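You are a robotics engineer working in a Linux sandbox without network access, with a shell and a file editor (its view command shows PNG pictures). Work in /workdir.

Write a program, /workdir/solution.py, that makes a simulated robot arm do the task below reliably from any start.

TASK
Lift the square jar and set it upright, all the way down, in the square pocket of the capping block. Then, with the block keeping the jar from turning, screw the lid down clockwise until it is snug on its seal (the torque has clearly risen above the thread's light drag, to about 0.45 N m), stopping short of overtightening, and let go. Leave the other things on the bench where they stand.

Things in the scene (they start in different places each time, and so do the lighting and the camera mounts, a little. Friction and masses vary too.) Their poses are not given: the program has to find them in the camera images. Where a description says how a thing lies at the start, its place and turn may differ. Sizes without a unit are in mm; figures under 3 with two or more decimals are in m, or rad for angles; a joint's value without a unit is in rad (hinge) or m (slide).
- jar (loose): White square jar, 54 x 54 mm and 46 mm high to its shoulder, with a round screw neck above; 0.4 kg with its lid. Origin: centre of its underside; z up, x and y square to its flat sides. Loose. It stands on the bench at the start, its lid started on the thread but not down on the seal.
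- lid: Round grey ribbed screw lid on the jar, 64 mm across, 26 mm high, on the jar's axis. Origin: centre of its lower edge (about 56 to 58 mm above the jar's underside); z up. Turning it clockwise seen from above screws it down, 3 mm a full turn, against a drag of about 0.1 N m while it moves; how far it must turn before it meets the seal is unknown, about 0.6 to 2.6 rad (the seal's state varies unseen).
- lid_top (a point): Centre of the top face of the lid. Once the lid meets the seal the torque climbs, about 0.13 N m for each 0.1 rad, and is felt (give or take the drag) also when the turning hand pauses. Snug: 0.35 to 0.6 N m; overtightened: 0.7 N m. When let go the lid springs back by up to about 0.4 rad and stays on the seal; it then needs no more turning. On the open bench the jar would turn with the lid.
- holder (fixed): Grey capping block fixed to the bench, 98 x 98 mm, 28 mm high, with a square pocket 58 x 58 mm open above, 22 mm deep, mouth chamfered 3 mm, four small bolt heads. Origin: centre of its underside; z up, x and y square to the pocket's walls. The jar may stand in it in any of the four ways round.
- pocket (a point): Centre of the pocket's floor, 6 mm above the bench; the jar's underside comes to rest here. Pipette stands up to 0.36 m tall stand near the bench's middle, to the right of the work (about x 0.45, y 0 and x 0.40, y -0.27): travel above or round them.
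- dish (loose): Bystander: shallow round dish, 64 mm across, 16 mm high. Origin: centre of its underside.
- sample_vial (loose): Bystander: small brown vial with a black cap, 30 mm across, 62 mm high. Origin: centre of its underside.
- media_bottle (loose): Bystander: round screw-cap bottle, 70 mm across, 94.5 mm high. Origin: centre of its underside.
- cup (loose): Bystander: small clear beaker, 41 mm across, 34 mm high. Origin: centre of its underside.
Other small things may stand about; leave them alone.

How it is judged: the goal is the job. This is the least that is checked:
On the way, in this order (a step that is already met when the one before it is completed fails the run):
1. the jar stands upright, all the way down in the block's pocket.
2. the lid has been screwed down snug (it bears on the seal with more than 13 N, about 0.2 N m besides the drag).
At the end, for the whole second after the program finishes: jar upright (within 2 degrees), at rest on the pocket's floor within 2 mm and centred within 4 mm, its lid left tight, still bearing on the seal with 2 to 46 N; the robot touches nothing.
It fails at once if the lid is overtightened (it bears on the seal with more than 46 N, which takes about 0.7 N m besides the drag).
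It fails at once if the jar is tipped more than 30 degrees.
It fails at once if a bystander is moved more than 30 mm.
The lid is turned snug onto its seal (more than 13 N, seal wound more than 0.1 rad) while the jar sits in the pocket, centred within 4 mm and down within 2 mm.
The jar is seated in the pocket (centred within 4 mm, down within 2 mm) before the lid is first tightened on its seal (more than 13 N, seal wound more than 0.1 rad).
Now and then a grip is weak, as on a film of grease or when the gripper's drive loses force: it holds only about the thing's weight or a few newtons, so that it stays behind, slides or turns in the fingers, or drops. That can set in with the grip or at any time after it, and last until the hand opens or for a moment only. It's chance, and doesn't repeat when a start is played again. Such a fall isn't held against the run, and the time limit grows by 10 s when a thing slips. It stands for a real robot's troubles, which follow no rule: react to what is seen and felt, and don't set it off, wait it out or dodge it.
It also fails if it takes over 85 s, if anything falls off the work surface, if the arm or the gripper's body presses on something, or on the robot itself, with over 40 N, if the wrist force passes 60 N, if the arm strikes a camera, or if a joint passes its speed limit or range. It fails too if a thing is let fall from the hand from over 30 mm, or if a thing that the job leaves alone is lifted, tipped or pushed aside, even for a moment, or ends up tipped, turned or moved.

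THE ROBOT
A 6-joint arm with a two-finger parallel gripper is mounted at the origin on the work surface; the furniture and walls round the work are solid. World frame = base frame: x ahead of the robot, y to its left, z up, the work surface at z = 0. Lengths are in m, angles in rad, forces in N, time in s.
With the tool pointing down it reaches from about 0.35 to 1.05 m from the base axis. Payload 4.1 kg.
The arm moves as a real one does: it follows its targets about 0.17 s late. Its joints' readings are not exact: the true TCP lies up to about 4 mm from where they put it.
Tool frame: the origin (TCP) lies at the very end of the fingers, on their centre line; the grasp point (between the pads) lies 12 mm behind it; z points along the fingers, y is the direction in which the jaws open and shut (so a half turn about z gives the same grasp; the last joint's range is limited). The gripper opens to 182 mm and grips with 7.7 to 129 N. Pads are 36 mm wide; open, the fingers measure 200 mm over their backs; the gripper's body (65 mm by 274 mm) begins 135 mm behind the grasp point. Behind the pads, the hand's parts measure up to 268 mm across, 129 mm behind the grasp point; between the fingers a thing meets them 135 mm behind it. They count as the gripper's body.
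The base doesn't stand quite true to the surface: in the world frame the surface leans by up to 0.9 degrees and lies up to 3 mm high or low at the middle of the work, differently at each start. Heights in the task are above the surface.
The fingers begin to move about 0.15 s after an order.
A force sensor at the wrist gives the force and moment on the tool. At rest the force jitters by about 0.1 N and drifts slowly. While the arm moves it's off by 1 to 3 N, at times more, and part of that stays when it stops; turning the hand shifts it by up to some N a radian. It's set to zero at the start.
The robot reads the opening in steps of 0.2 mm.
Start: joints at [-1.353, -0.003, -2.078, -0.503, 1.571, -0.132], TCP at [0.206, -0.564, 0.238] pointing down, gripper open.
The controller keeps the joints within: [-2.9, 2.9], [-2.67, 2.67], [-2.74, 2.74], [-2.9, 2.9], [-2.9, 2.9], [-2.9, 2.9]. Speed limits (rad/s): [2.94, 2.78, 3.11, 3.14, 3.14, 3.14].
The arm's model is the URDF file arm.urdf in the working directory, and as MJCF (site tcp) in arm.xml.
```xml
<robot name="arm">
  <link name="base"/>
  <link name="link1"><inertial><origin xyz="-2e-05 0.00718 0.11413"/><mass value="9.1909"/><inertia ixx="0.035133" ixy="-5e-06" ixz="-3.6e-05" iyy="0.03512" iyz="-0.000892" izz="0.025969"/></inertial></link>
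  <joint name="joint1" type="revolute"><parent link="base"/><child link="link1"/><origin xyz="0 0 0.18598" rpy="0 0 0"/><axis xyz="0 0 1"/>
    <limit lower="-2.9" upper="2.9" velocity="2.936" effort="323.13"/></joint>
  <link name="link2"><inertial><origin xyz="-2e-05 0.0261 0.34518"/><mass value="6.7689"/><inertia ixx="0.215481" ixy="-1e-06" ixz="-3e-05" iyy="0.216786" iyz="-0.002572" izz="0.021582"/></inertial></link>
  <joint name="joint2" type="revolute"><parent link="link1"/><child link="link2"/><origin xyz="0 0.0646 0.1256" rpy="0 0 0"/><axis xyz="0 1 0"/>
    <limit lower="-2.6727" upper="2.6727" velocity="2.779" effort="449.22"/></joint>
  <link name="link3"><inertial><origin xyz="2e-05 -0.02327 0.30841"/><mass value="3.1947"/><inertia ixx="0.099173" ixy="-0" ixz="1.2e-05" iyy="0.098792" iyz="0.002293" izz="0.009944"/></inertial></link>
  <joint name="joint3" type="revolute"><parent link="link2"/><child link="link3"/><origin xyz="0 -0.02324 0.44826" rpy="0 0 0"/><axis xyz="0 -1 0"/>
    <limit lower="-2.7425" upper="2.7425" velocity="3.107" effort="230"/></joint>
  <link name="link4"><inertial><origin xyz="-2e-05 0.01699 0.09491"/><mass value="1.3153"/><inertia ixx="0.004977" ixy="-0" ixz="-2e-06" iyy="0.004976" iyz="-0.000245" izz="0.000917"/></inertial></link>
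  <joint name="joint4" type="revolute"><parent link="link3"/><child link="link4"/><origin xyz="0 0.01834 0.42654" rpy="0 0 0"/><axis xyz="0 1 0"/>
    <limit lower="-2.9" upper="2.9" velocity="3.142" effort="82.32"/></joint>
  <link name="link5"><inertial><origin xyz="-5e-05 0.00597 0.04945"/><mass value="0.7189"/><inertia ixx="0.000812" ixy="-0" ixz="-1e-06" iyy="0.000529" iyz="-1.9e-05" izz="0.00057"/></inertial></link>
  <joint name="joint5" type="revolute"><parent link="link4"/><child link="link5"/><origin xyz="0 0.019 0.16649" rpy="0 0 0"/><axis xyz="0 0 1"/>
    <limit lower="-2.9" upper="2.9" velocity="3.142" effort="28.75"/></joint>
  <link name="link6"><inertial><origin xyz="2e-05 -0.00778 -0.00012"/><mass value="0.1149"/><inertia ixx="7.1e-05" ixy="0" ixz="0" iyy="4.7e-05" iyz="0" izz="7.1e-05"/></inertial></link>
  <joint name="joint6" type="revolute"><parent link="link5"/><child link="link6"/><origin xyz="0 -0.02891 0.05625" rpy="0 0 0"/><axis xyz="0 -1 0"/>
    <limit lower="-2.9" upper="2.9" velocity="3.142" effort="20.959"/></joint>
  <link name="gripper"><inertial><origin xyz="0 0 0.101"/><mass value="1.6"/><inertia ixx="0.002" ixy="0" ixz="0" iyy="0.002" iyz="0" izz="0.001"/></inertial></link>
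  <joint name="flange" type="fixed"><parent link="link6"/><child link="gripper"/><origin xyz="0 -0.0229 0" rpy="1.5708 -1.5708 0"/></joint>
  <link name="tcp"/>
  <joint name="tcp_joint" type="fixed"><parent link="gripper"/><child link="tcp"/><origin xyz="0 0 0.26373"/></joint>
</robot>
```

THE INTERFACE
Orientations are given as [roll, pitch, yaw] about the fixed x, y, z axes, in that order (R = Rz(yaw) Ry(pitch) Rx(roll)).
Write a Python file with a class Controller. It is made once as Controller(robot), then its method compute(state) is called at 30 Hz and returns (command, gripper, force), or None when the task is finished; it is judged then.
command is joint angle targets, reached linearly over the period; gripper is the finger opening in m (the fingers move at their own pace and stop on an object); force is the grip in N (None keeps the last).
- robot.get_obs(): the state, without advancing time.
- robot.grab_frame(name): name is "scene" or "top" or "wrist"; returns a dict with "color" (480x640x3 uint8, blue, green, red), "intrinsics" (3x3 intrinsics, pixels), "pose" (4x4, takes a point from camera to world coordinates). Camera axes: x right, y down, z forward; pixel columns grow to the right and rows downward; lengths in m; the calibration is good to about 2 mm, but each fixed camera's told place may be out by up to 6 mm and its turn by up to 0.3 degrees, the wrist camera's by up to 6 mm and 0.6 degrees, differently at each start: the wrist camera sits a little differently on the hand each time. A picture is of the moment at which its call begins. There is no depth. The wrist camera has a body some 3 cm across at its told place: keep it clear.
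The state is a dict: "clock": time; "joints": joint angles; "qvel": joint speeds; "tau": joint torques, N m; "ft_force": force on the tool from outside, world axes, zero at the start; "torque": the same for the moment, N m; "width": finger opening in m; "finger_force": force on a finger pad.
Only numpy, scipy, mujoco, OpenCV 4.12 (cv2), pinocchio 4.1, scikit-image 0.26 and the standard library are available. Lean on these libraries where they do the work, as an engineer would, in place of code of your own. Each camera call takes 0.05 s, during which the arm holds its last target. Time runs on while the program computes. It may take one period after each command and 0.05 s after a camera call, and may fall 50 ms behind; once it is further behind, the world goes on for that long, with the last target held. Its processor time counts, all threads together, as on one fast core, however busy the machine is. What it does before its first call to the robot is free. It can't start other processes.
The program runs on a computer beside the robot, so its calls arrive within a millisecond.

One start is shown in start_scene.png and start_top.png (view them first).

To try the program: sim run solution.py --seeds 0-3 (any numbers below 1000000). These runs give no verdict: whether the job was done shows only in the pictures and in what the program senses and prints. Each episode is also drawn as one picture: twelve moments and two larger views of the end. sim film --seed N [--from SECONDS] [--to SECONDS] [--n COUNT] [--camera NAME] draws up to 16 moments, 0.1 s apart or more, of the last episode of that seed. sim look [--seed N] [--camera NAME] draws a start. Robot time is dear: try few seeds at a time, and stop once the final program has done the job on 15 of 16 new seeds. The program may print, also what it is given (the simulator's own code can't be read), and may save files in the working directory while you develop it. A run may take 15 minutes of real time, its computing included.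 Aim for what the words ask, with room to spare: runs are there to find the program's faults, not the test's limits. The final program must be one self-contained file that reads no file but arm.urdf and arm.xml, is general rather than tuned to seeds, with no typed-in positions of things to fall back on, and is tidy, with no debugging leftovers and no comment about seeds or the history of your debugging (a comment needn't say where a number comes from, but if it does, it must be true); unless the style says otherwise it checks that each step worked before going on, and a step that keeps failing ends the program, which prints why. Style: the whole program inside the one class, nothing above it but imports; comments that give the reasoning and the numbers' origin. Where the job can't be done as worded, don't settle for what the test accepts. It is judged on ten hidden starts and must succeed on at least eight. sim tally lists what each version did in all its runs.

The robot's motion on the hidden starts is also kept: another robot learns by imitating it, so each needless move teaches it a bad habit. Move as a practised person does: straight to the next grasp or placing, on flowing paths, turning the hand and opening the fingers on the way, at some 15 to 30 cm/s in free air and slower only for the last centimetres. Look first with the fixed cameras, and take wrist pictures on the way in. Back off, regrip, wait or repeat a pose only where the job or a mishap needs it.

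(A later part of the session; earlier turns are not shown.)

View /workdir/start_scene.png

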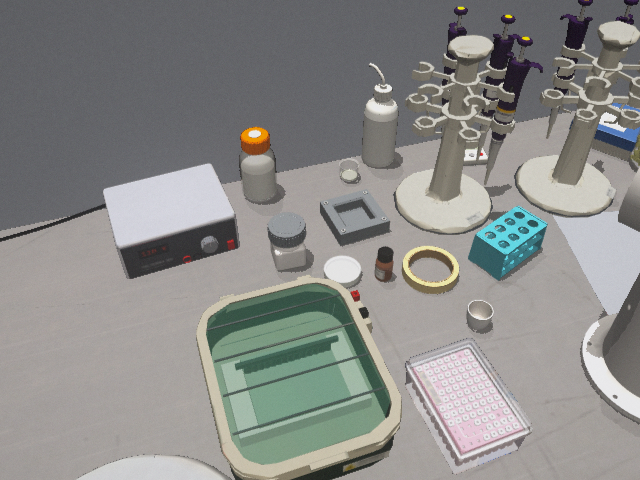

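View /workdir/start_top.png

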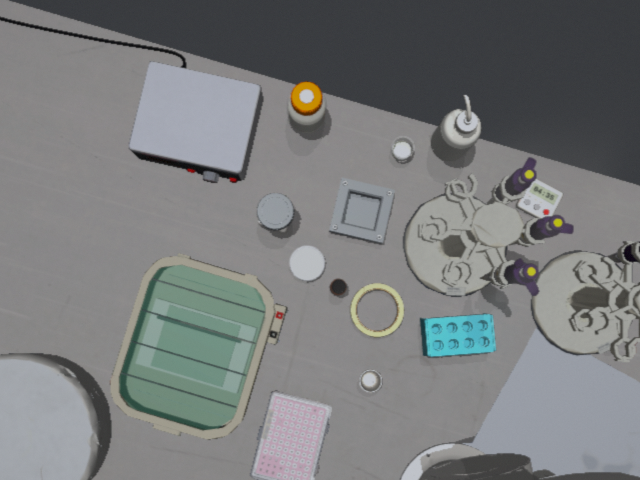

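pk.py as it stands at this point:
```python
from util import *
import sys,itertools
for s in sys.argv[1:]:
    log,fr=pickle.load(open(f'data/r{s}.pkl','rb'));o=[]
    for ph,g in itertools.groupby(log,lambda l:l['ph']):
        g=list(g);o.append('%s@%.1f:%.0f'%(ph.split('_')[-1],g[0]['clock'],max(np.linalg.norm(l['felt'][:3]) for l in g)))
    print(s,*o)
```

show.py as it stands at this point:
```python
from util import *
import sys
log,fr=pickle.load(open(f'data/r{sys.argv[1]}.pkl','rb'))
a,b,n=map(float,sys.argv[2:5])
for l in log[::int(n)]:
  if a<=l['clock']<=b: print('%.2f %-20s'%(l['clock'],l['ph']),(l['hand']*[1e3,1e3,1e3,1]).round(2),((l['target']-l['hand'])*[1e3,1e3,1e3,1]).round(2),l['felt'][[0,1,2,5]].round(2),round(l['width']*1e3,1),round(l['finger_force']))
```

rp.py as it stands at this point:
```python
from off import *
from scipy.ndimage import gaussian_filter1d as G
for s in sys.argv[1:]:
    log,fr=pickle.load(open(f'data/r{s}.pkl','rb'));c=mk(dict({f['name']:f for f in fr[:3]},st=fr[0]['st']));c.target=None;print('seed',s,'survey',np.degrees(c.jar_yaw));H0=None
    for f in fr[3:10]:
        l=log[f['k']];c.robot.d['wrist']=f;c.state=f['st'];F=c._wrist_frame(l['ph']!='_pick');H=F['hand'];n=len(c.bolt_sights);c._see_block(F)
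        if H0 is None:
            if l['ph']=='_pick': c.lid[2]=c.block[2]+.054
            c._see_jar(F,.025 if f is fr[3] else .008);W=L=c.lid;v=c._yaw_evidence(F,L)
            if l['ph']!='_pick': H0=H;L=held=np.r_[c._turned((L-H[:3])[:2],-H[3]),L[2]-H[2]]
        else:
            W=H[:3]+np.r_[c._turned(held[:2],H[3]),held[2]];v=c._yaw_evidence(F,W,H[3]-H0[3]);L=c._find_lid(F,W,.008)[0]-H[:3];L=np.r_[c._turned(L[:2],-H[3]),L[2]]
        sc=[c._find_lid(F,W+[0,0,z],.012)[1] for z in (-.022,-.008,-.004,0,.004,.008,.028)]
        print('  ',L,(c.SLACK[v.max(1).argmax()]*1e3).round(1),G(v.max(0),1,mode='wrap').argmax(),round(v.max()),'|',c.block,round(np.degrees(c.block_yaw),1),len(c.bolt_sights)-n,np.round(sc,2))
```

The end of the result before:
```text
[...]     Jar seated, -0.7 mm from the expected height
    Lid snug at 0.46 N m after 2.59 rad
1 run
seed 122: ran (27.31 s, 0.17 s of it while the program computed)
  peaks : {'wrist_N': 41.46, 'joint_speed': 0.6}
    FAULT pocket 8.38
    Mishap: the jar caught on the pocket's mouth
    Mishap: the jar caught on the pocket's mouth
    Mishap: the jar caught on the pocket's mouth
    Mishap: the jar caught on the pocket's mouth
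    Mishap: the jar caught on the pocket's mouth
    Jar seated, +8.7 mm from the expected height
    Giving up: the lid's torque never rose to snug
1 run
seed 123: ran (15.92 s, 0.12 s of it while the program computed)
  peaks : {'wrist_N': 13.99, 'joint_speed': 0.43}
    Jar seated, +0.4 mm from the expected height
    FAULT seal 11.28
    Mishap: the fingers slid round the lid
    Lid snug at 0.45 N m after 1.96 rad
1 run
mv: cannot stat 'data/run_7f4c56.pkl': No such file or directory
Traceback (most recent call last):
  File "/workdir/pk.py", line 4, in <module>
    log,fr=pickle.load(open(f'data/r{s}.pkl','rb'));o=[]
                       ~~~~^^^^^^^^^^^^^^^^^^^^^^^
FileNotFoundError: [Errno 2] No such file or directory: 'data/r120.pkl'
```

```bash
cd /workdir && python3 pk.py 121 122 123; python3 show.py 122 8.2 20 5; ls -t pics | head -4
```

```text
121 pick@0.0:2 grip@5.8:2 carry@6.1:6 release@7.1:6 settle@7.3:1 pick@7.5:2 grip@8.8:2 carry@9.1:6 lower@11.3:5 stroke@13.0:17 release@13.5:14 move@13.7:5 grip@14.9:5 stroke@15.2:8 release@17.0:9 move@17.2:5 grip@18.4:6 stroke@18.8:11 release@20.2:12 move@20.4:5 settle@21.0:1 @21.2:1
122 pick@0.0:2 grip@5.6:2 carry@5.9:6 lower@8.2:14 move@9.1:20 lower@9.4:10 move@9.9:20 lower@10.2:8 move@12.0:19 lower@12.4:7 move@14.0:19 lower@14.3:10 move@16.2:20 lower@16.6:9 stroke@17.6:15 release@18.9:11 move@19.1:5 grip@20.1:37 release@21.1:37 grip@21.4:41 release@22.4:40 grip@22.7:36 release@23.7:36 grip@23.9:35 release@24.9:35 move@25.1:7 settle@25.8:2 @26.0:1
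123 pick@0.0:3 grip@5.5:1 carry@5.8:5 lower@7.7:4 stroke@9.6:14 release@11.5:5 move@11.7:2 grip@12.4:1 stroke@12.8:8 release@13.6:8 move@13.8:3 settle@14.4:1 @14.6:0
8.34 _seat_lower          [604.75 193.32  99.15   0.29] [ 0.58 -0.24 -3.92  0.  ] [-0.96 -0.06 -4.69  0.  ] 63.5 40
8.51 _seat_lower          [606.04 193.25  96.13   0.3 ] [-0.71 -0.16 -4.24  0.  ] [-0.96  0.25 -4.53 -0.  ] 63.6 40
8.68 _seat_lower          [607.28 194.03  94.21   0.3 ] [-1.94 -0.94 -5.64 -0.  ] [-2.22  1.83 -0.03  0.03] 63.6 40
8.84 _seat_lower          [606.21 195.61  90.41   0.3 ] [-0.88 -2.52 -5.18 -0.  ] [-7.48  7.58  7.55  0.12] 63.6 40
9.01 _seat_lower          [606.41 195.76  87.25   0.3 ] [-1.08 -2.67 -6.68 -0.  ] [-7.19  7.02  7.82  0.11] 63.6 40
9.18 _seat_move           [606.57 196.69  83.48   0.3 ] [-1.27 -3.48  5.05  0.  ] [-10.47  10.85  12.38   0.18] 63.6 40
9.34 _seat_move           [604.36 195.9   85.51   0.3 ] [ 0.81 -2.2  16.12  0.  ] [-1.38  1.47 -0.9   0.04] 63.6 40
9.51 _seat_lower          [604.08 194.31  97.93   0.3 ] [ 1.07 -0.55  3.31  0.  ] [-1.91  0.65 -0.79  0.01] 63.6 40
9.68 _seat_lower          [605.28 193.95 101.33   0.3 ] [-0.13 -0.19 -3.43  0.  ] [-1.03  0.73  0.23  0.  ] 63.6 40
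9.84 _seat_lower          [604.74 194.    99.4    0.3 ] [ 0.41 -0.24 -4.83  0.  ] [-2.26  3.2   9.14  0.02] 63.6 40
10.01 _seat_move           [605.91 194.17  98.78   0.3 ] [-0.11 -0.79  9.12  0.  ] [-3.94  5.54 16.31  0.04] 63.6 40
10.18 _seat_move           [605.12 193.12 105.05   0.3 ] [ 1.33 -0.12 11.85  0.  ] [-0.58  0.08 -0.96  0.01] 63.6 40
10.34 _seat_lower          [607.45 193.58 115.97   0.3 ] [-0.99 -0.57 -2.4  -0.  ] [-0.64  0.16  1.34  0.  ] 63.6 40
10.51 _seat_lower          [607.38 193.56 115.78   0.3 ] [-0.92 -0.55 -5.55 -0.  ] [-0.83  0.15 -0.1   0.01] 63.6 40
10.68 _seat_lower          [607.42 193.56 112.28   0.3 ] [-0.97 -0.55 -5.38 -0.  ] [-1.06  0.14 -0.23  0.  ] 63.6 40
10.84 _seat_lower          [606.99 193.48 107.76   0.3 ] [-0.54 -0.47 -4.2  -0.  ] [-0.68  0.18  0.08  0.  ] 63.6 40
11.01 _seat_lower          [606.36 192.78 103.66   0.3 ] [ 0.09  0.23 -3.43  0.  ] [-0.95  0.2   0.15  0.  ] 63.6 40
11.18 _seat_lower          [606.58 192.28 100.44   0.3 ] [-0.13  0.73 -3.55  0.  ] [-0.74  0.02  0.21 -0.  ] 63.6 40
11.34 _seat_lower          [606.59 192.28  97.16   0.3 ] [-0.13  0.73 -3.6   0.  ] [-0.77  0.11  0.2  -0.  ] 63.6 40
11.51 _seat_lower          [606.62 192.29  93.88   0.3 ] [-0.16  0.72 -3.65  0.  ] [-0.51  0.18 -0.01  0.  ] 63.6 40
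11.68 _seat_lower          [606.67 192.3   90.62   0.3 ] [-0.22  0.71 -3.72  0.  ] [-0.75 -0.07  0.17  0.01] 63.6 40
11.84 _seat_lower          [606.7  192.3   87.32   0.3 ] [-0.25  0.71 -5.09  0.  ] [-0.59 -0.13  0.45  0.  ] 63.6 40
12.01 _seat_lower          [607.66 192.58  83.85   0.3 ] [-1.2   0.43 -8.28  0.  ] [-1.83  1.29  7.3   0.02] 63.6 40
12.18 _seat_move           [608.69 192.7   81.44   0.3 ] [-1.98 -0.4  10.59 -0.  ] [-1.    3.84 14.45 -0.04] 63.6 40
12.34 _seat_move           [603.66 191.74  85.98   0.3 ] [ 3.29 -0.14 15.05 -0.  ] [ 0.94  0.22 -0.32 -0.04] 63.6 40
12.51 _seat_lower          [605.63 192.1   97.81   0.3 ] [ 1.32 -0.51 -0.06 -0.  ] [-0.48  0.01  1.36 -0.  ] 63.6 40
12.68 _seat_lower          [605.56 192.09  97.86   0.3 ] [ 1.39 -0.49 -2.36 -0.  ] [-0.6   0.12 -0.16  0.  ] 63.6 40
12.84 _seat_lower          [604.58 191.9   94.94   0.3 ] [ 2.37 -0.31 -0.76 -0.  ] [-0.79  0.25  0.21  0.  ] 63.6 40
13.01 _seat_lower          [605.2  192.02  93.16   0.3 ] [ 1.75 -0.42  0.23 -0.  ] [-0.63  0.04 -0.12  0.  ] 63.6 40
13.18 _seat_lower          [606.1  191.38  92.71   0.3 ] [ 0.85  0.21 -0.38 -0.  ] [-0.75  0.17 -0.13  0.  ] 63.6 40
13.34 _seat_lower          [606.99 191.07  92.31   0.3 ] [-0.04  0.52 -3.31 -0.  ] [-0.82 -0.04  0.21  0.01] 63.6 40
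13.51 _seat_lower          [607.99 191.26  90.04   0.3 ] [-1.04  0.34 -4.38  0.  ] [-0.76 -0.05  0.14  0.  ] 63.6 40
13.68 _seat_lower          [609.05 191.46  87.43   0.3 ] [-2.1   0.14 -6.43  0.  ] [-0.91 -0.08 -0.12  0.01] 63.6 40
13.84 _seat_lower          [610.64 191.75  84.32   0.3 ] [-3.69 -0.16 -9.74  0.  ] [-0.46  0.29  0.63  0.  ] 63.6 40
14.01 _seat_move           [610.78 192.02  78.67   0.3 ] [-3.72 -0.5   2.36 -0.  ] [-1.79  4.83 16.88 -0.05] 63.6 40
14.18 _seat_move           [609.17 191.57  79.38   0.29] [-1.2  -0.66 14.75 -0.01] [ 0.82  5.02  6.36 -0.1 ] 63.6 40
14.34 _seat_lower          [605.42 190.78  88.24   0.29] [ 2.77 -0.03  8.19 -0.01] [-1.28 -0.28 -0.54 -0.01] 63.6 40
14.51 _seat_lower          [607.1  191.09  94.44   0.28] [ 1.09 -0.34  0.02 -0.  ] [-0.66 -0.05  0.44  0.01] 63.6 40
14.68 _seat_lower          [607.1  191.09  94.44   0.28] [ 1.09 -0.34 -0.89 -0.  ] [-0.74  0.04 -0.19 -0.  ] 63.6 40
14.84 _seat_lower          [606.85 191.05  93.72   0.28] [ 1.34 -0.3  -0.7  -0.  ] [-0.56 -0.03 -0.19  0.01] 63.6 40
15.01 _seat_lower          [606.53 189.92  91.85   0.28] [1.66 0.83 0.86 0.  ] [-0.76  0.12 -0.25  0.01] 63.6 40
15.18 _seat_lower          [606.31 189.74  91.08   0.28] [1.88 1.01 1.45 0.  ] [-0.8   0.22 -0.07  0.  ] 63.6 40
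15.34 _seat_lower          [606.85 189.84  91.3    0.28] [1.35 0.91 1.11 0.  ] [-0.88  0.26 -0.14  0.  ] 63.6 40
15.51 _seat_lower          [608.35 190.12  92.37   0.28] [-0.16  0.63 -1.99  0.  ] [-0.62  0.18  0.31  0.  ] 63.6 40
15.68 _seat_lower          [609.25 190.29  91.44   0.28] [-1.05  0.47 -4.39  0.  ] [-0.73  0.25  0.28 -0.01] 63.6 40
15.84 _seat_lower          [610.19 190.46  88.75   0.28] [-2.    0.29 -5.04  0.  ] [-0.71  0.27  0.16 -0.01] 63.6 40
16.01 _seat_lower          [611.55 190.71  86.17   0.28] [-3.36  0.04 -9.12  0.  ] [-0.73  0.05  0.09  0.01] 63.6 40
16.18 _seat_lower          [612.23 190.93  80.89   0.28] [-4.03 -0.18 -8.39  0.  ] [-0.52  1.06  4.78 -0.02] 63.6 40
16.34 _seat_move           [612.75 191.43  77.76   0.28] [-4.11 -0.87  7.07 -0.01] [-0.92  4.87 15.16 -0.05] 63.6 40
16.51 _seat_move           [608.18 190.51  81.24   0.27] [ 1.33 -0.33 15.   -0.01] [ 0.93  1.06 -0.07 -0.05] 63.6 40
16.68 _seat_lower          [608.98 190.65  93.85   0.26] [ 0.58 -0.51  1.23 -0.  ] [-0.84  0.14  0.98 -0.01] 63.6 40
16.84 _seat_lower          [608.96 190.65  94.77   0.26] [ 0.6  -0.5  -3.02 -0.  ] [-0.8   0.23 -0.28  0.01] 63.6 40
17.01 _seat_lower          [608.14 190.5   92.33   0.26] [ 1.43 -0.35 -3.91 -0.  ] [-0.75  0.22 -0.04  0.01] 63.6 40
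17.18 _seat_lower          [609.33 190.71  88.92   0.26] [ 0.24 -0.57 -3.84 -0.  ] [-0.86  0.46 -0.2   0.01] 63.6 40
17.34 _seat_lower          [610.8  190.99  86.31   0.26] [-1.24 -0.84 -7.23 -0.  ] [-1.22  0.19  0.12  0.  ] 63.6 40
17.51 _seat_lower          [611.82 191.18  81.63   0.26] [-2.25 -1.03 -8.22 -0.  ] [-0.12 -0.23  0.66  0.01] 63.6 40
17.68 _screw_stroke        [612.01 191.38  76.33   0.26] [-2.44 -1.23  0.16 -0.02] [-0.79  4.67 13.46 -0.04] 63.6 14
17.84 _screw_stroke        [611.95 191.33  75.49   0.23] [-2.35 -1.17  1.   -0.13] [-2.25  4.84  9.45 -0.01] 63.6 14
18.01 _screw_stroke        [611.89 191.19  75.39   0.12] [-2.24 -1.03  0.98 -0.2 ] [-0.86  0.36  0.06  0.  ] 63.6 14
18.18 _screw_stroke        [611.89 191.19  75.39  -0.06] [-2.19 -1.03  0.81 -0.21] [-0.79  0.49 -0.05 -0.  ] 63.6 14
18.34 _screw_stroke        [611.89 191.19  75.39  -0.24] [-2.15 -1.04  0.63 -0.21] [-0.47 -0.01  0.02  0.01] 63.6 14
18.51 _screw_stroke        [611.89 191.19  75.39  -0.42] [-2.1  -1.06  0.46 -0.21] [-0.16  0.16  0.02 -0.  ] 63.6 14
18.68 _screw_stroke        [611.9  191.17  75.39  -0.6 ] [-2.08 -1.06  0.32 -0.16] [-0.22 -1.12  0.11  0.02] 63.6 14
18.84 _screw_stroke        [612.19 190.17  75.5   -0.73] [-2.37 -0.06  0.21 -0.04] [ 2.05 -4.26  5.08  0.11] 63.6 14
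19.01 _screw_release       [612.23 190.1   75.53  -0.77] [-2.41  0.    0.18 -0.01] [ 2.16 -6.36  8.52  0.18] 66.6 5
19.18 _screw_move          [612.11 190.28  75.45  -0.77] [-2.26 -0.17  0.25  0.01] [ 1.26 -1.06  1.9   0.05] 77.0 0
19.34 _screw_move          [611.02 190.09  74.58  -0.76] [-0.96 -0.    1.08  0.11] [-0.3  -0.78  0.13 -0.02] 81.9 0
19.51 _screw_move          [610.83 190.05  74.43  -0.65] [-0.28 -0.01  1.13  0.25] [-0.3  -0.42 -0.1  -0.02] 82.1 0
19.68 _screw_move          [610.83 190.05  74.43  -0.43] [ 0.37 -0.07  0.99  0.35] [ 0.19 -0.05 -0.06 -0.01] 82.1 0
19.84 _screw_move          [610.83 190.05  74.43  -0.12] [ 0.9  -0.11  0.88  0.32] [-0.45 -0.41  0.42  0.  ] 82.1 0
film_88_123.png
film_87_122.png
film_86_121.png
film_85_120.png
```

```bash
cd /workdir && sim film --seed 122 --from 8.3 --to 12.3 --n 12 --camera wrist; ls -t pics | head -1
```

View /workdir/pics/film_87_122.png

```text
picture: /workdir/pics/part_4_122.png
part_4_122.png
```

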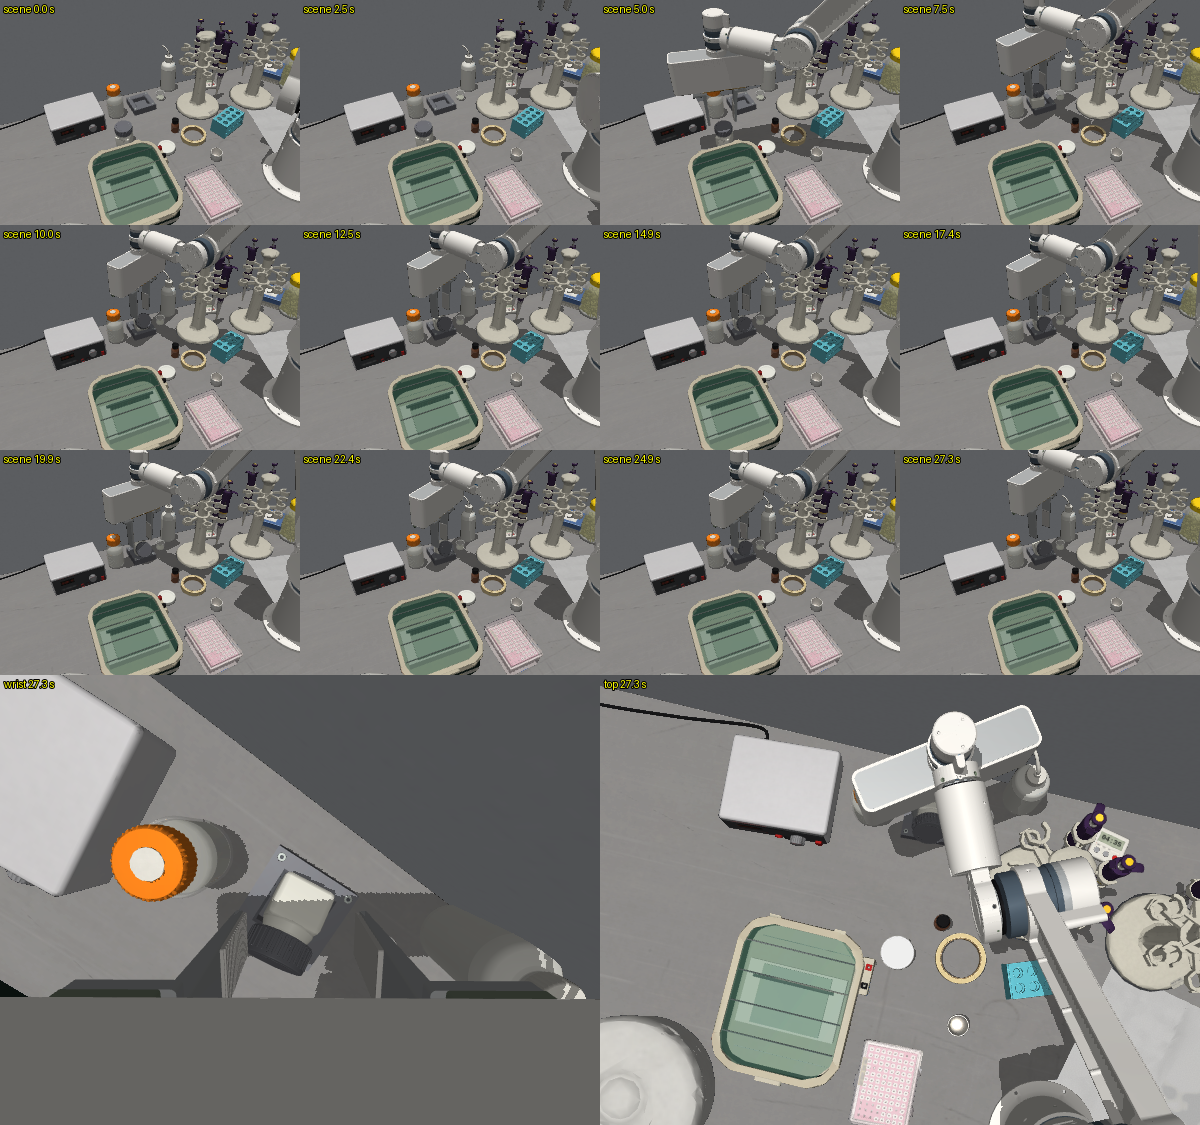

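View /workdir/pics/part_4_122.png

```bash
cd /workdir && python3 show.py 122 7.6 9.2 2; python3 rp.py 122; python3 show.py 121 6.0 9.0 3; python3 show.py 123 5.7 9.7 3
```

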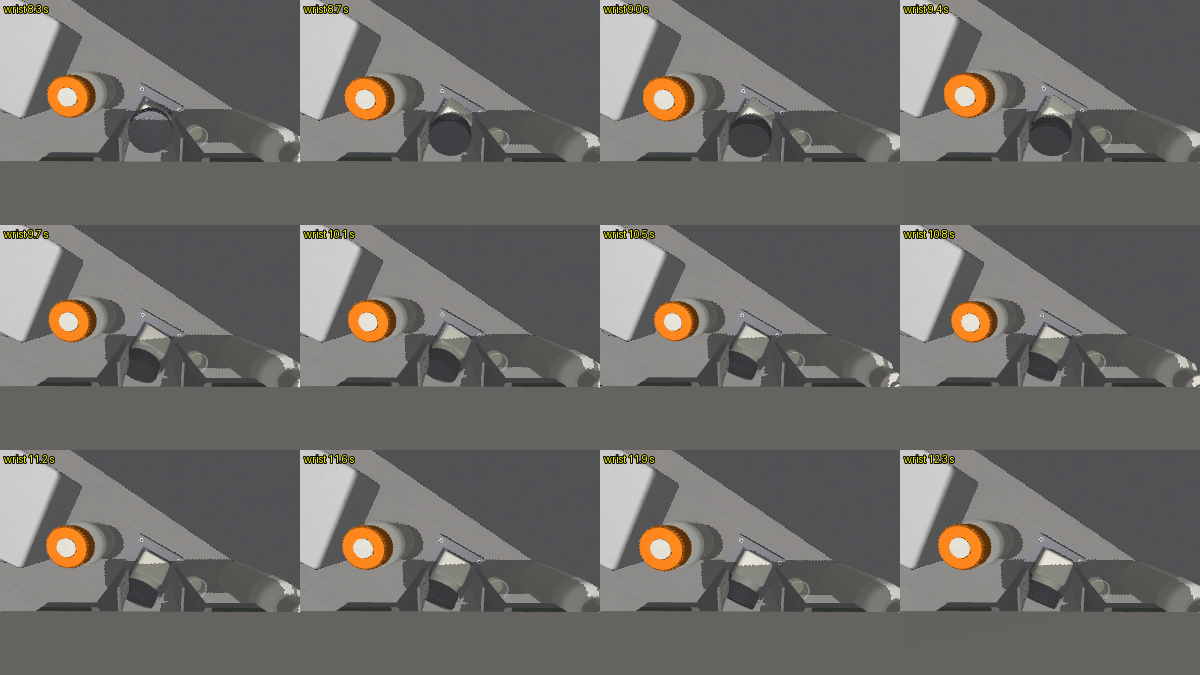

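```text
7.62 _carry               [579.89 223.9  114.73   0.19] [ 12.98 -17.39  -3.99   0.05] [-0.23 -1.29 -4.77 -0.  ] 63.5 40
7.69 _carry               [583.44 219.75 114.71   0.21] [ 13.2  -17.51  -4.34   0.04] [-0.48 -0.8  -4.04  0.  ] 63.5 40
7.76 _carry               [587.36 215.17 114.76   0.23] [ 12.42 -16.5   -5.09   0.03] [-0.46  0.36 -3.97  0.01] 63.5 40
7.83 _carry               [591.58 210.73 114.86   0.25] [ 10.75 -14.97  -6.31   0.03] [-0.9   0.49 -4.16  0.  ] 63.5 40
7.89 _carry               [595.34 206.67 114.58   0.26] [  8.85 -13.04  -7.86   0.02] [-0.38 -0.09 -3.91  0.  ] 63.5 40
8.01 _carry               [599.83 200.84 111.85   0.28] [ 5.02 -7.89 -7.8   0.01] [-0.41 -0.11 -3.88  0.01] 63.5 40
8.07 _carry               [600.99 197.76 108.98   0.28] [ 4.04 -4.85 -7.49  0.  ] [-0.72 -0.37 -4.64  0.01] 63.5 40
8.14 _carry               [602.14 195.6  106.3    0.28] [ 3.01 -2.63 -6.93  0.01] [-0.85 -0.94 -4.79 -0.01] 63.5 40
8.21 _carry               [603.24 194.29 103.73   0.29] [ 2.09 -1.2  -6.48  0.01] [-0.76 -0.59 -4.3  -0.01] 63.5 40
8.28 _seat_lower          [604.08 193.61 101.29   0.29] [ 1.25 -0.52 -4.98  0.01] [-1.13 -0.37 -4.26 -0.  ] 63.5 40
8.34 _seat_lower          [604.75 193.32  99.15   0.29] [ 0.58 -0.24 -3.92  0.  ] [-0.96 -0.06 -4.69  0.  ] 63.5 40
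8.41 _seat_lower          [605.22 193.22  97.52   0.29] [ 0.12 -0.13 -3.62  0.  ] [-0.82  0.17 -4.77  0.01] 63.6 40
8.47 _seat_lower          [605.74 193.22  96.51   0.3 ] [-0.41 -0.14 -3.95  0.  ] [-0.93  0.27 -4.66  0.  ] 63.6 40
8.54 _seat_lower          [606.35 193.31  95.79   0.3 ] [-1.02 -0.22 -4.56  0.  ] [-1.33  0.11 -3.28 -0.  ] 63.6 40
8.61 _seat_lower          [607.05 193.66  95.23   0.3 ] [-1.72 -0.57 -5.33 -0.  ] [-1.34  0.26 -0.65  0.01] 63.6 40
8.68 _seat_lower          [607.28 194.03  94.21   0.3 ] [-1.94 -0.94 -5.64 -0.  ] [-2.22  1.83 -0.03  0.03] 63.6 40
8.74 _seat_lower          [606.8  194.7   92.66   0.3 ] [-1.47 -1.61 -5.43 -0.  ] [-4.07  4.4   3.46  0.05] 63.6 40
8.81 _seat_lower          [606.29 195.32  91.06   0.3 ] [-0.96 -2.24 -5.17 -0.  ] [-6.39  6.65  6.23  0.09] 63.6 40
8.88 _seat_lower          [606.25 195.72  89.81   0.3 ] [-0.92 -2.63 -5.25 -0.  ] [-7.04  7.91  7.02  0.11] 63.6 40
8.94 _seat_lower          [606.26 195.82  88.49   0.3 ] [-0.93 -2.73 -5.26 -0.  ] [-6.14  7.32  6.08  0.1 ] 63.6 40
9.01 _seat_lower          [606.41 195.76  87.25   0.3 ] [-1.08 -2.67 -6.68 -0.  ] [-7.19  7.02  7.82  0.11] 63.6 40
9.07 _seat_lower          [606.47 196.09  85.94   0.3 ] [-1.13 -3.   -8.04 -0.  ] [-7.15  7.08  7.65  0.09] 63.6 40
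9.14 _seat_move           [606.71 196.51  84.42   0.3 ] [-1.39 -3.36  2.43  0.  ] [-10.26  10.51  11.97   0.17] 63.6 40
seed 122 survey 38.0
   [0.4671 0.3669 0.0851] (0.5+0.5j) 38 29 | [0.6059 0.1939 0.0311] 77.8 4 [0.89 0.96 0.93 0.94 0.89 0.86 0.63]
   [0.465  0.3675 0.084 ] (0.5+0.5j) 38 21 | [0.6041 0.1942 0.03  ] 77.7 4 [0.57 0.56 0.57 0.57 0.54 0.53 0.39]
   [0.4638 0.3658 0.0855] (0.5-0.5j) 38 23 | [0.6024 0.1937 0.0315] 77.9 2 [0.51 0.76 0.79 0.72 0.59 0.51 0.32]
   [ 0.0002 -0.0003  0.0227] (-0.5-1j) 38 34 | [0.6021 0.1934 0.0331] 78.0 2 [0.51 0.81 0.79 0.65 0.54 0.47 0.31]
   [ 0.0003 -0.0002  0.0227] -0.5j 39 34 | [0.6022 0.1933 0.0336] 78.1 2 [0.52 0.8  0.76 0.65 0.54 0.48 0.37]
   [0.0004 0.0001 0.0227] -1j 38 22 | [0.6054 0.1922 0.0334] 77.8 2 [0.42 0.73 0.74 0.63 0.5  0.45 0.29]
   [0.0004 0.0002 0.0227] (0.5+0.5j) 35 26 | [0.6056 0.1923 0.0323] 77.6 2 [0.42 0.72 0.73 0.62 0.51 0.47 0.3 ]
6.02 _pick_grip           [490.47 324.12  61.57   1.41] [-0.46  0.36 -0.38  0.  ] [-0.77  0.21  0.61  0.  ] 63.5 43
6.17 _carry               [490.49 324.12  61.57   1.41] [-0.48  0.36  1.01  0.  ] [-1.29  0.03  1.62  0.  ] 63.5 40
6.27 _carry               [490.49 324.12  61.58   1.41] [-0.48  0.36  4.    0.  ] [-1.18  0.03  1.45  0.01] 63.5 40
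6.37 _carry               [489.83 323.78  61.83   1.41] [ 0.18  0.7  10.59  0.  ] [ 0.3   0.25 -3.59  0.  ] 63.5 40
6.47 _carry               [487.83 322.82  64.22   1.41] [ 2.18  1.66 20.61  0.  ] [-0.07  0.26 -5.52 -0.  ] 63.5 40
6.57 _carry               [487.34 322.58  72.04   1.41] [ 3.34 -1.36 29.22  0.01] [-0.29 -0.94 -6.09 -0.  ] 63.6 40
6.72 _carry               [489.74 323.74  92.58   1.42] [  3.61 -15.94  16.59   0.04] [ 0.43 -0.07 -2.76  0.01] 63.6 40
6.82 _carry               [488.92 321.23 102.67   1.44] [  8.74 -34.83   6.9    0.07] [-0.78  1.32 -0.04 -0.  ] 63.6 40
6.92 _carry               [495.93 311.23 112.79   1.48] [  6.39 -47.8   -3.22   0.09] [-0.7   1.85  1.05  0.  ] 66.4 0
7.02 _carry               [501.99 292.13 116.04   1.54] [  4.93 -51.17  -6.47   0.1 ] [0.51 0.99 1.07 0.  ] 65.5 0
7.12 _recover_release     [506.19 269.4  115.57   1.6 ] [-1.38  7.65  0.24 -0.02] [-0.3   0.88  0.57  0.01] 52.8 0
7.22 _recover_release     [506.   262.01 114.65   1.6 ] [-1.19 15.04  1.15 -0.02] [ 0.92 -5.85  0.49  0.02] 50.4 0
7.32 _recover_release     [506.21 272.01 117.15   1.59] [-1.41  5.04 -1.34 -0.01] [-0.41 -0.04  0.24 -0.01] 62.1 0
7.42 _recover_settle      [506.38 277.56 117.86   1.58] [-1.57 -0.51 -2.05 -0.01] [-0.64  0.82  0.24 -0.01] 79.0 0
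7.52 _recover_settle      [505.4  278.25 116.72   1.58] [-0.59 -1.21 -0.92 -0.  ] [-0.37  0.11 -0.16  0.  ] 81.5 0
7.67 _pick                [505.29 278.21 116.37   1.58] [-0.61  2.26 -0.57 -0.  ] [-0.29 -0.17  0.15  0.  ] 81.9 0
7.77 _pick                [504.92 278.53 115.87   1.58] [-0.63 11.87 -0.06  0.  ] [-0.02 -0.59  0.56 -0.  ] 82.1 0
7.87 _pick                [504.03 282.69 115.21   1.58] [-0.37 24.24  0.3   0.01] [-0.28 -0.5  -0.27 -0.01] 82.1 0
7.97 _pick                [503.89 293.38 115.35   1.58] [-0.78 27.79 -6.78  0.01] [-0.92 -1.07  0.15 -0.  ] 82.1 0
8.07 _pick                [503.55 308.61 113.66   1.58] [ -0.63  17.68 -16.54   0.01] [ 0.27 -0.23  0.68 -0.  ] 82.1 0
8.17 _pick                [502.57 320.72 105.86   1.59] [  0.33   6.35 -18.65  -0.  ] [ 0.06  0.62  2.02 -0.01] 82.1 0
8.27 _pick                [502.04 326.13  94.93   1.59] [  0.86   0.95 -15.52  -0.  ] [-0.71  0.3  -0.44 -0.01] 82.1 0
8.37 _pick                [504.11 328.13  86.85   1.59] [ -1.22  -1.06 -13.54  -0.  ] [-0.12  0.6  -0.33  0.01] 82.1 0
8.47 _pick                [503.76 327.96  79.18   1.59] [ -0.87  -0.89 -10.66  -0.  ] [-0.    0.4   0.15 -0.  ] 82.1 0
8.57 _pick                [502.74 327.48  72.77   1.59] [ 0.15 -0.4  -7.99 -0.  ] [-0.16 -0.19 -0.24 -0.01] 82.1 0
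8.67 _pick                [502.49 327.35  68.12   1.59] [ 0.4  -0.28 -5.38 -0.  ] [-0.3  -0.03  0.01  0.  ] 82.1 0
8.77 _pick                [502.45 327.33  64.72   1.59] [ 0.45 -0.26 -3.53 -0.  ] [-0.37 -0.04  0.38  0.01] 82.1 0
8.87 _pick_grip           [502.5  327.36  62.64   1.59] [ 0.39 -0.28 -1.46 -0.  ] [ 0.02  0.02 -0.06  0.  ] 82.1 0
8.97 _pick_grip           [502.51 327.36  61.55   1.59] [ 0.38 -0.29 -0.36 -0.  ] [0.02 0.02 0.05 0.  ] 81.0 0
5.72 _pick_grip           [488.62 198.22  65.89   1.11] [-0.13 -0.02 -0.48 -0.  ] [-0.04  0.12 -0.12 -0.  ] 76.6 0
5.82 _pick_grip           [488.65 198.26  65.77   1.11] [-0.16 -0.06 -0.35 -0.  ] [ 0.76  0.55 -0.42  0.01] 63.5 40
5.97 _carry               [488.68 198.23  65.75   1.11] [-0.19 -0.03  1.74 -0.  ] [ 0.29  0.44 -0.03  0.01] 63.5 40
6.07 _carry               [488.66 198.23  65.82   1.11] [-0.17 -0.03  5.69 -0.  ] [-0.03  0.34 -1.13  0.02] 63.5 40
6.17 _carry               [487.25 197.89  66.63   1.11] [ 1.24  0.31 13.12 -0.  ] [ 0.46  0.5  -4.1   0.01] 63.5 40
6.27 _carry               [485.16 197.38  70.33   1.11] [ 3.33  0.9  23.77 -0.  ] [ 0.07  0.21 -5.19  0.01] 63.5 40
6.42 _carry               [486.46 197.7   86.95   1.11] [ 2.04  6.41 21.71 -0.02] [-0.07  0.4  -4.71  0.  ] 63.5 40
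6.52 _carry               [487.89 199.41  99.09   1.1 ] [ 0.75 20.04 14.65 -0.07] [ 0.6  -0.61 -3.18  0.01] 63.5 40
6.62 _carry               [488.17 206.21 107.93   1.07] [ 0.54 34.32  5.83 -0.11] [ 0.11 -1.24 -3.17  0.02] 63.5 40
6.72 _carry               [489.01 220.5  112.82   1.01] [-0.3  40.16  0.94 -0.13] [ 0.52 -1.04 -2.9   0.02] 63.5 40
6.82 _carry               [489.7  239.42 115.15   0.94] [-1.   37.11 -1.39 -0.12] [-0.63 -0.51 -3.53  0.01] 63.5 40
6.92 _carry               [489.63 257.84 115.34   0.87] [-0.97 31.09 -1.57 -0.1 ] [ 0.02  0.67 -3.9   0.01] 63.5 40
7.07 _carry               [489.5  277.98 115.36   0.8 ] [-1.11 20.7  -1.54 -0.06] [-0.34  1.53 -3.83  0.01] 63.5 40
7.17 _carry               [489.31 286.93 115.51   0.77] [-1.22 19.36 -2.13 -0.05] [-0.66  0.44 -3.94  0.01] 63.5 40
7.27 _carry               [489.42 295.61 115.84   0.73] [-1.54 16.56 -3.61 -0.04] [-0.49  1.06 -4.15  0.  ] 63.5 40
7.37 _carry               [489.4  303.04 115.57   0.71] [-1.64 13.12 -5.82 -0.03] [-0.13  0.92 -3.78  0.01] 63.5 40
7.52 _carry               [488.03 310.43 112.59   0.68] [-0.56  6.56 -6.6  -0.01] [-0.09  1.14 -3.62  0.02] 63.5 40
7.62 _carry               [486.94 313.43 109.01   0.68] [ 0.19  3.57 -6.08 -0.  ] [-0.31  0.56 -3.68  0.02] 63.5 40
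7.72 _seat_lower          [486.96 315.4  105.56   0.68] [-0.21  1.6  -4.8   0.  ] [-0.2   0.54 -4.01  0.01] 63.5 40
7.82 _seat_lower          [487.53 316.61 103.14   0.68] [-0.79  0.39 -4.16  0.  ] [-0.15  0.59 -4.15  0.02] 63.5 40
7.92 _seat_lower          [488.25 317.39 101.77   0.68] [-1.5  -0.39 -3.53  0.  ] [-0.19  0.68 -4.12  0.01] 63.5 40
8.02 _seat_lower          [488.52 317.7  100.59   0.68] [-1.77 -0.7  -2.88  0.  ] [-0.    0.75 -3.93  0.02] 63.5 40
8.12 _seat_lower          [487.37 317.24  98.79   0.68] [-0.62 -0.24 -2.02  0.  ] [-0.35  0.62 -4.13  0.02] 63.5 40
8.22 _seat_lower          [486.86 317.04  97.77   0.68] [-0.12 -0.04 -3.    0.  ] [-0.07  0.59 -4.14  0.02] 63.5 40
8.32 _seat_lower          [486.99 317.12  96.69   0.68] [-0.24 -0.12 -3.93  0.  ] [-0.18  0.54 -3.45  0.01] 63.5 40
8.42 _seat_lower          [486.86 317.07  94.7    0.68] [-0.12 -0.07 -3.93 -0.  ] [-0.27  0.42 -3.6   0.01] 63.5 40
8.52 _seat_lower          [486.67 316.98  92.43   0.68] [ 0.07  0.02 -3.67  0.  ] [-0.11  0.48 -3.85  0.01] 63.5 40
8.62 _seat_lower          [486.64 316.96  90.34   0.68] [ 0.11  0.04 -5.58 -0.  ] [-0.19  0.51 -3.86  0.01] 63.5 40
8.72 _seat_lower          [486.91 317.09  87.99   0.68] [-0.16 -0.09 -7.22 -0.  ] [-0.19  0.47 -3.54  0.02] 63.5 40
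8.82 _seat_lower          [486.89 317.08  84.35   0.68] [-0.14 -0.08 -6.76 -0.  ] [-0.08  0.54 -3.49  0.02] 63.5 40
8.92 _seat_lower          [486.57 316.92  80.2    0.68] [ 0.18  0.08 -4.23  0.  ] [-0.15  0.54 -3.83  0.02] 63.5 40
9.02 _seat_lower          [486.3  316.8   77.04   0.68] [ 0.45  0.2  -2.02 -0.  ] [-0.42  0.27 -3.95  0.02] 63.5 40
9.12 _seat_lower          [486.41 316.85  75.54   0.68] [ 0.33  0.15 -1.42 -0.  ] [-0.39  0.7  -3.97  0.02] 63.5 40
9.22 _seat_lower          [486.72 317.    74.92   0.68] [ 0.02  0.   -1.69 -0.  ] [-0.42  0.53 -3.99  0.02] 63.5 40
9.32 _seat_lower          [486.87 317.07  74.24   0.68] [-0.13 -0.07 -1.91 -0.  ] [-0.5   0.8  -3.89  0.01] 63.5 40
9.42 _seat_lower          [486.85 317.06  73.33   0.68] [-0.11 -0.06 -1.9  -0.  ] [-0.57  0.69 -3.79  0.01] 63.5 40
9.52 _seat_lower          [487.17 317.19  72.67   0.68] [-0.42 -0.19 -2.14  0.  ] [-0.43 -0.15 -0.45  0.01] 63.5 40
9.62 _screw_stroke        [487.85 317.55  72.56   0.68] [-1.1  -0.55 -0.44 -0.03] [-3.75 -1.21 10.89  0.03] 63.7 14
```

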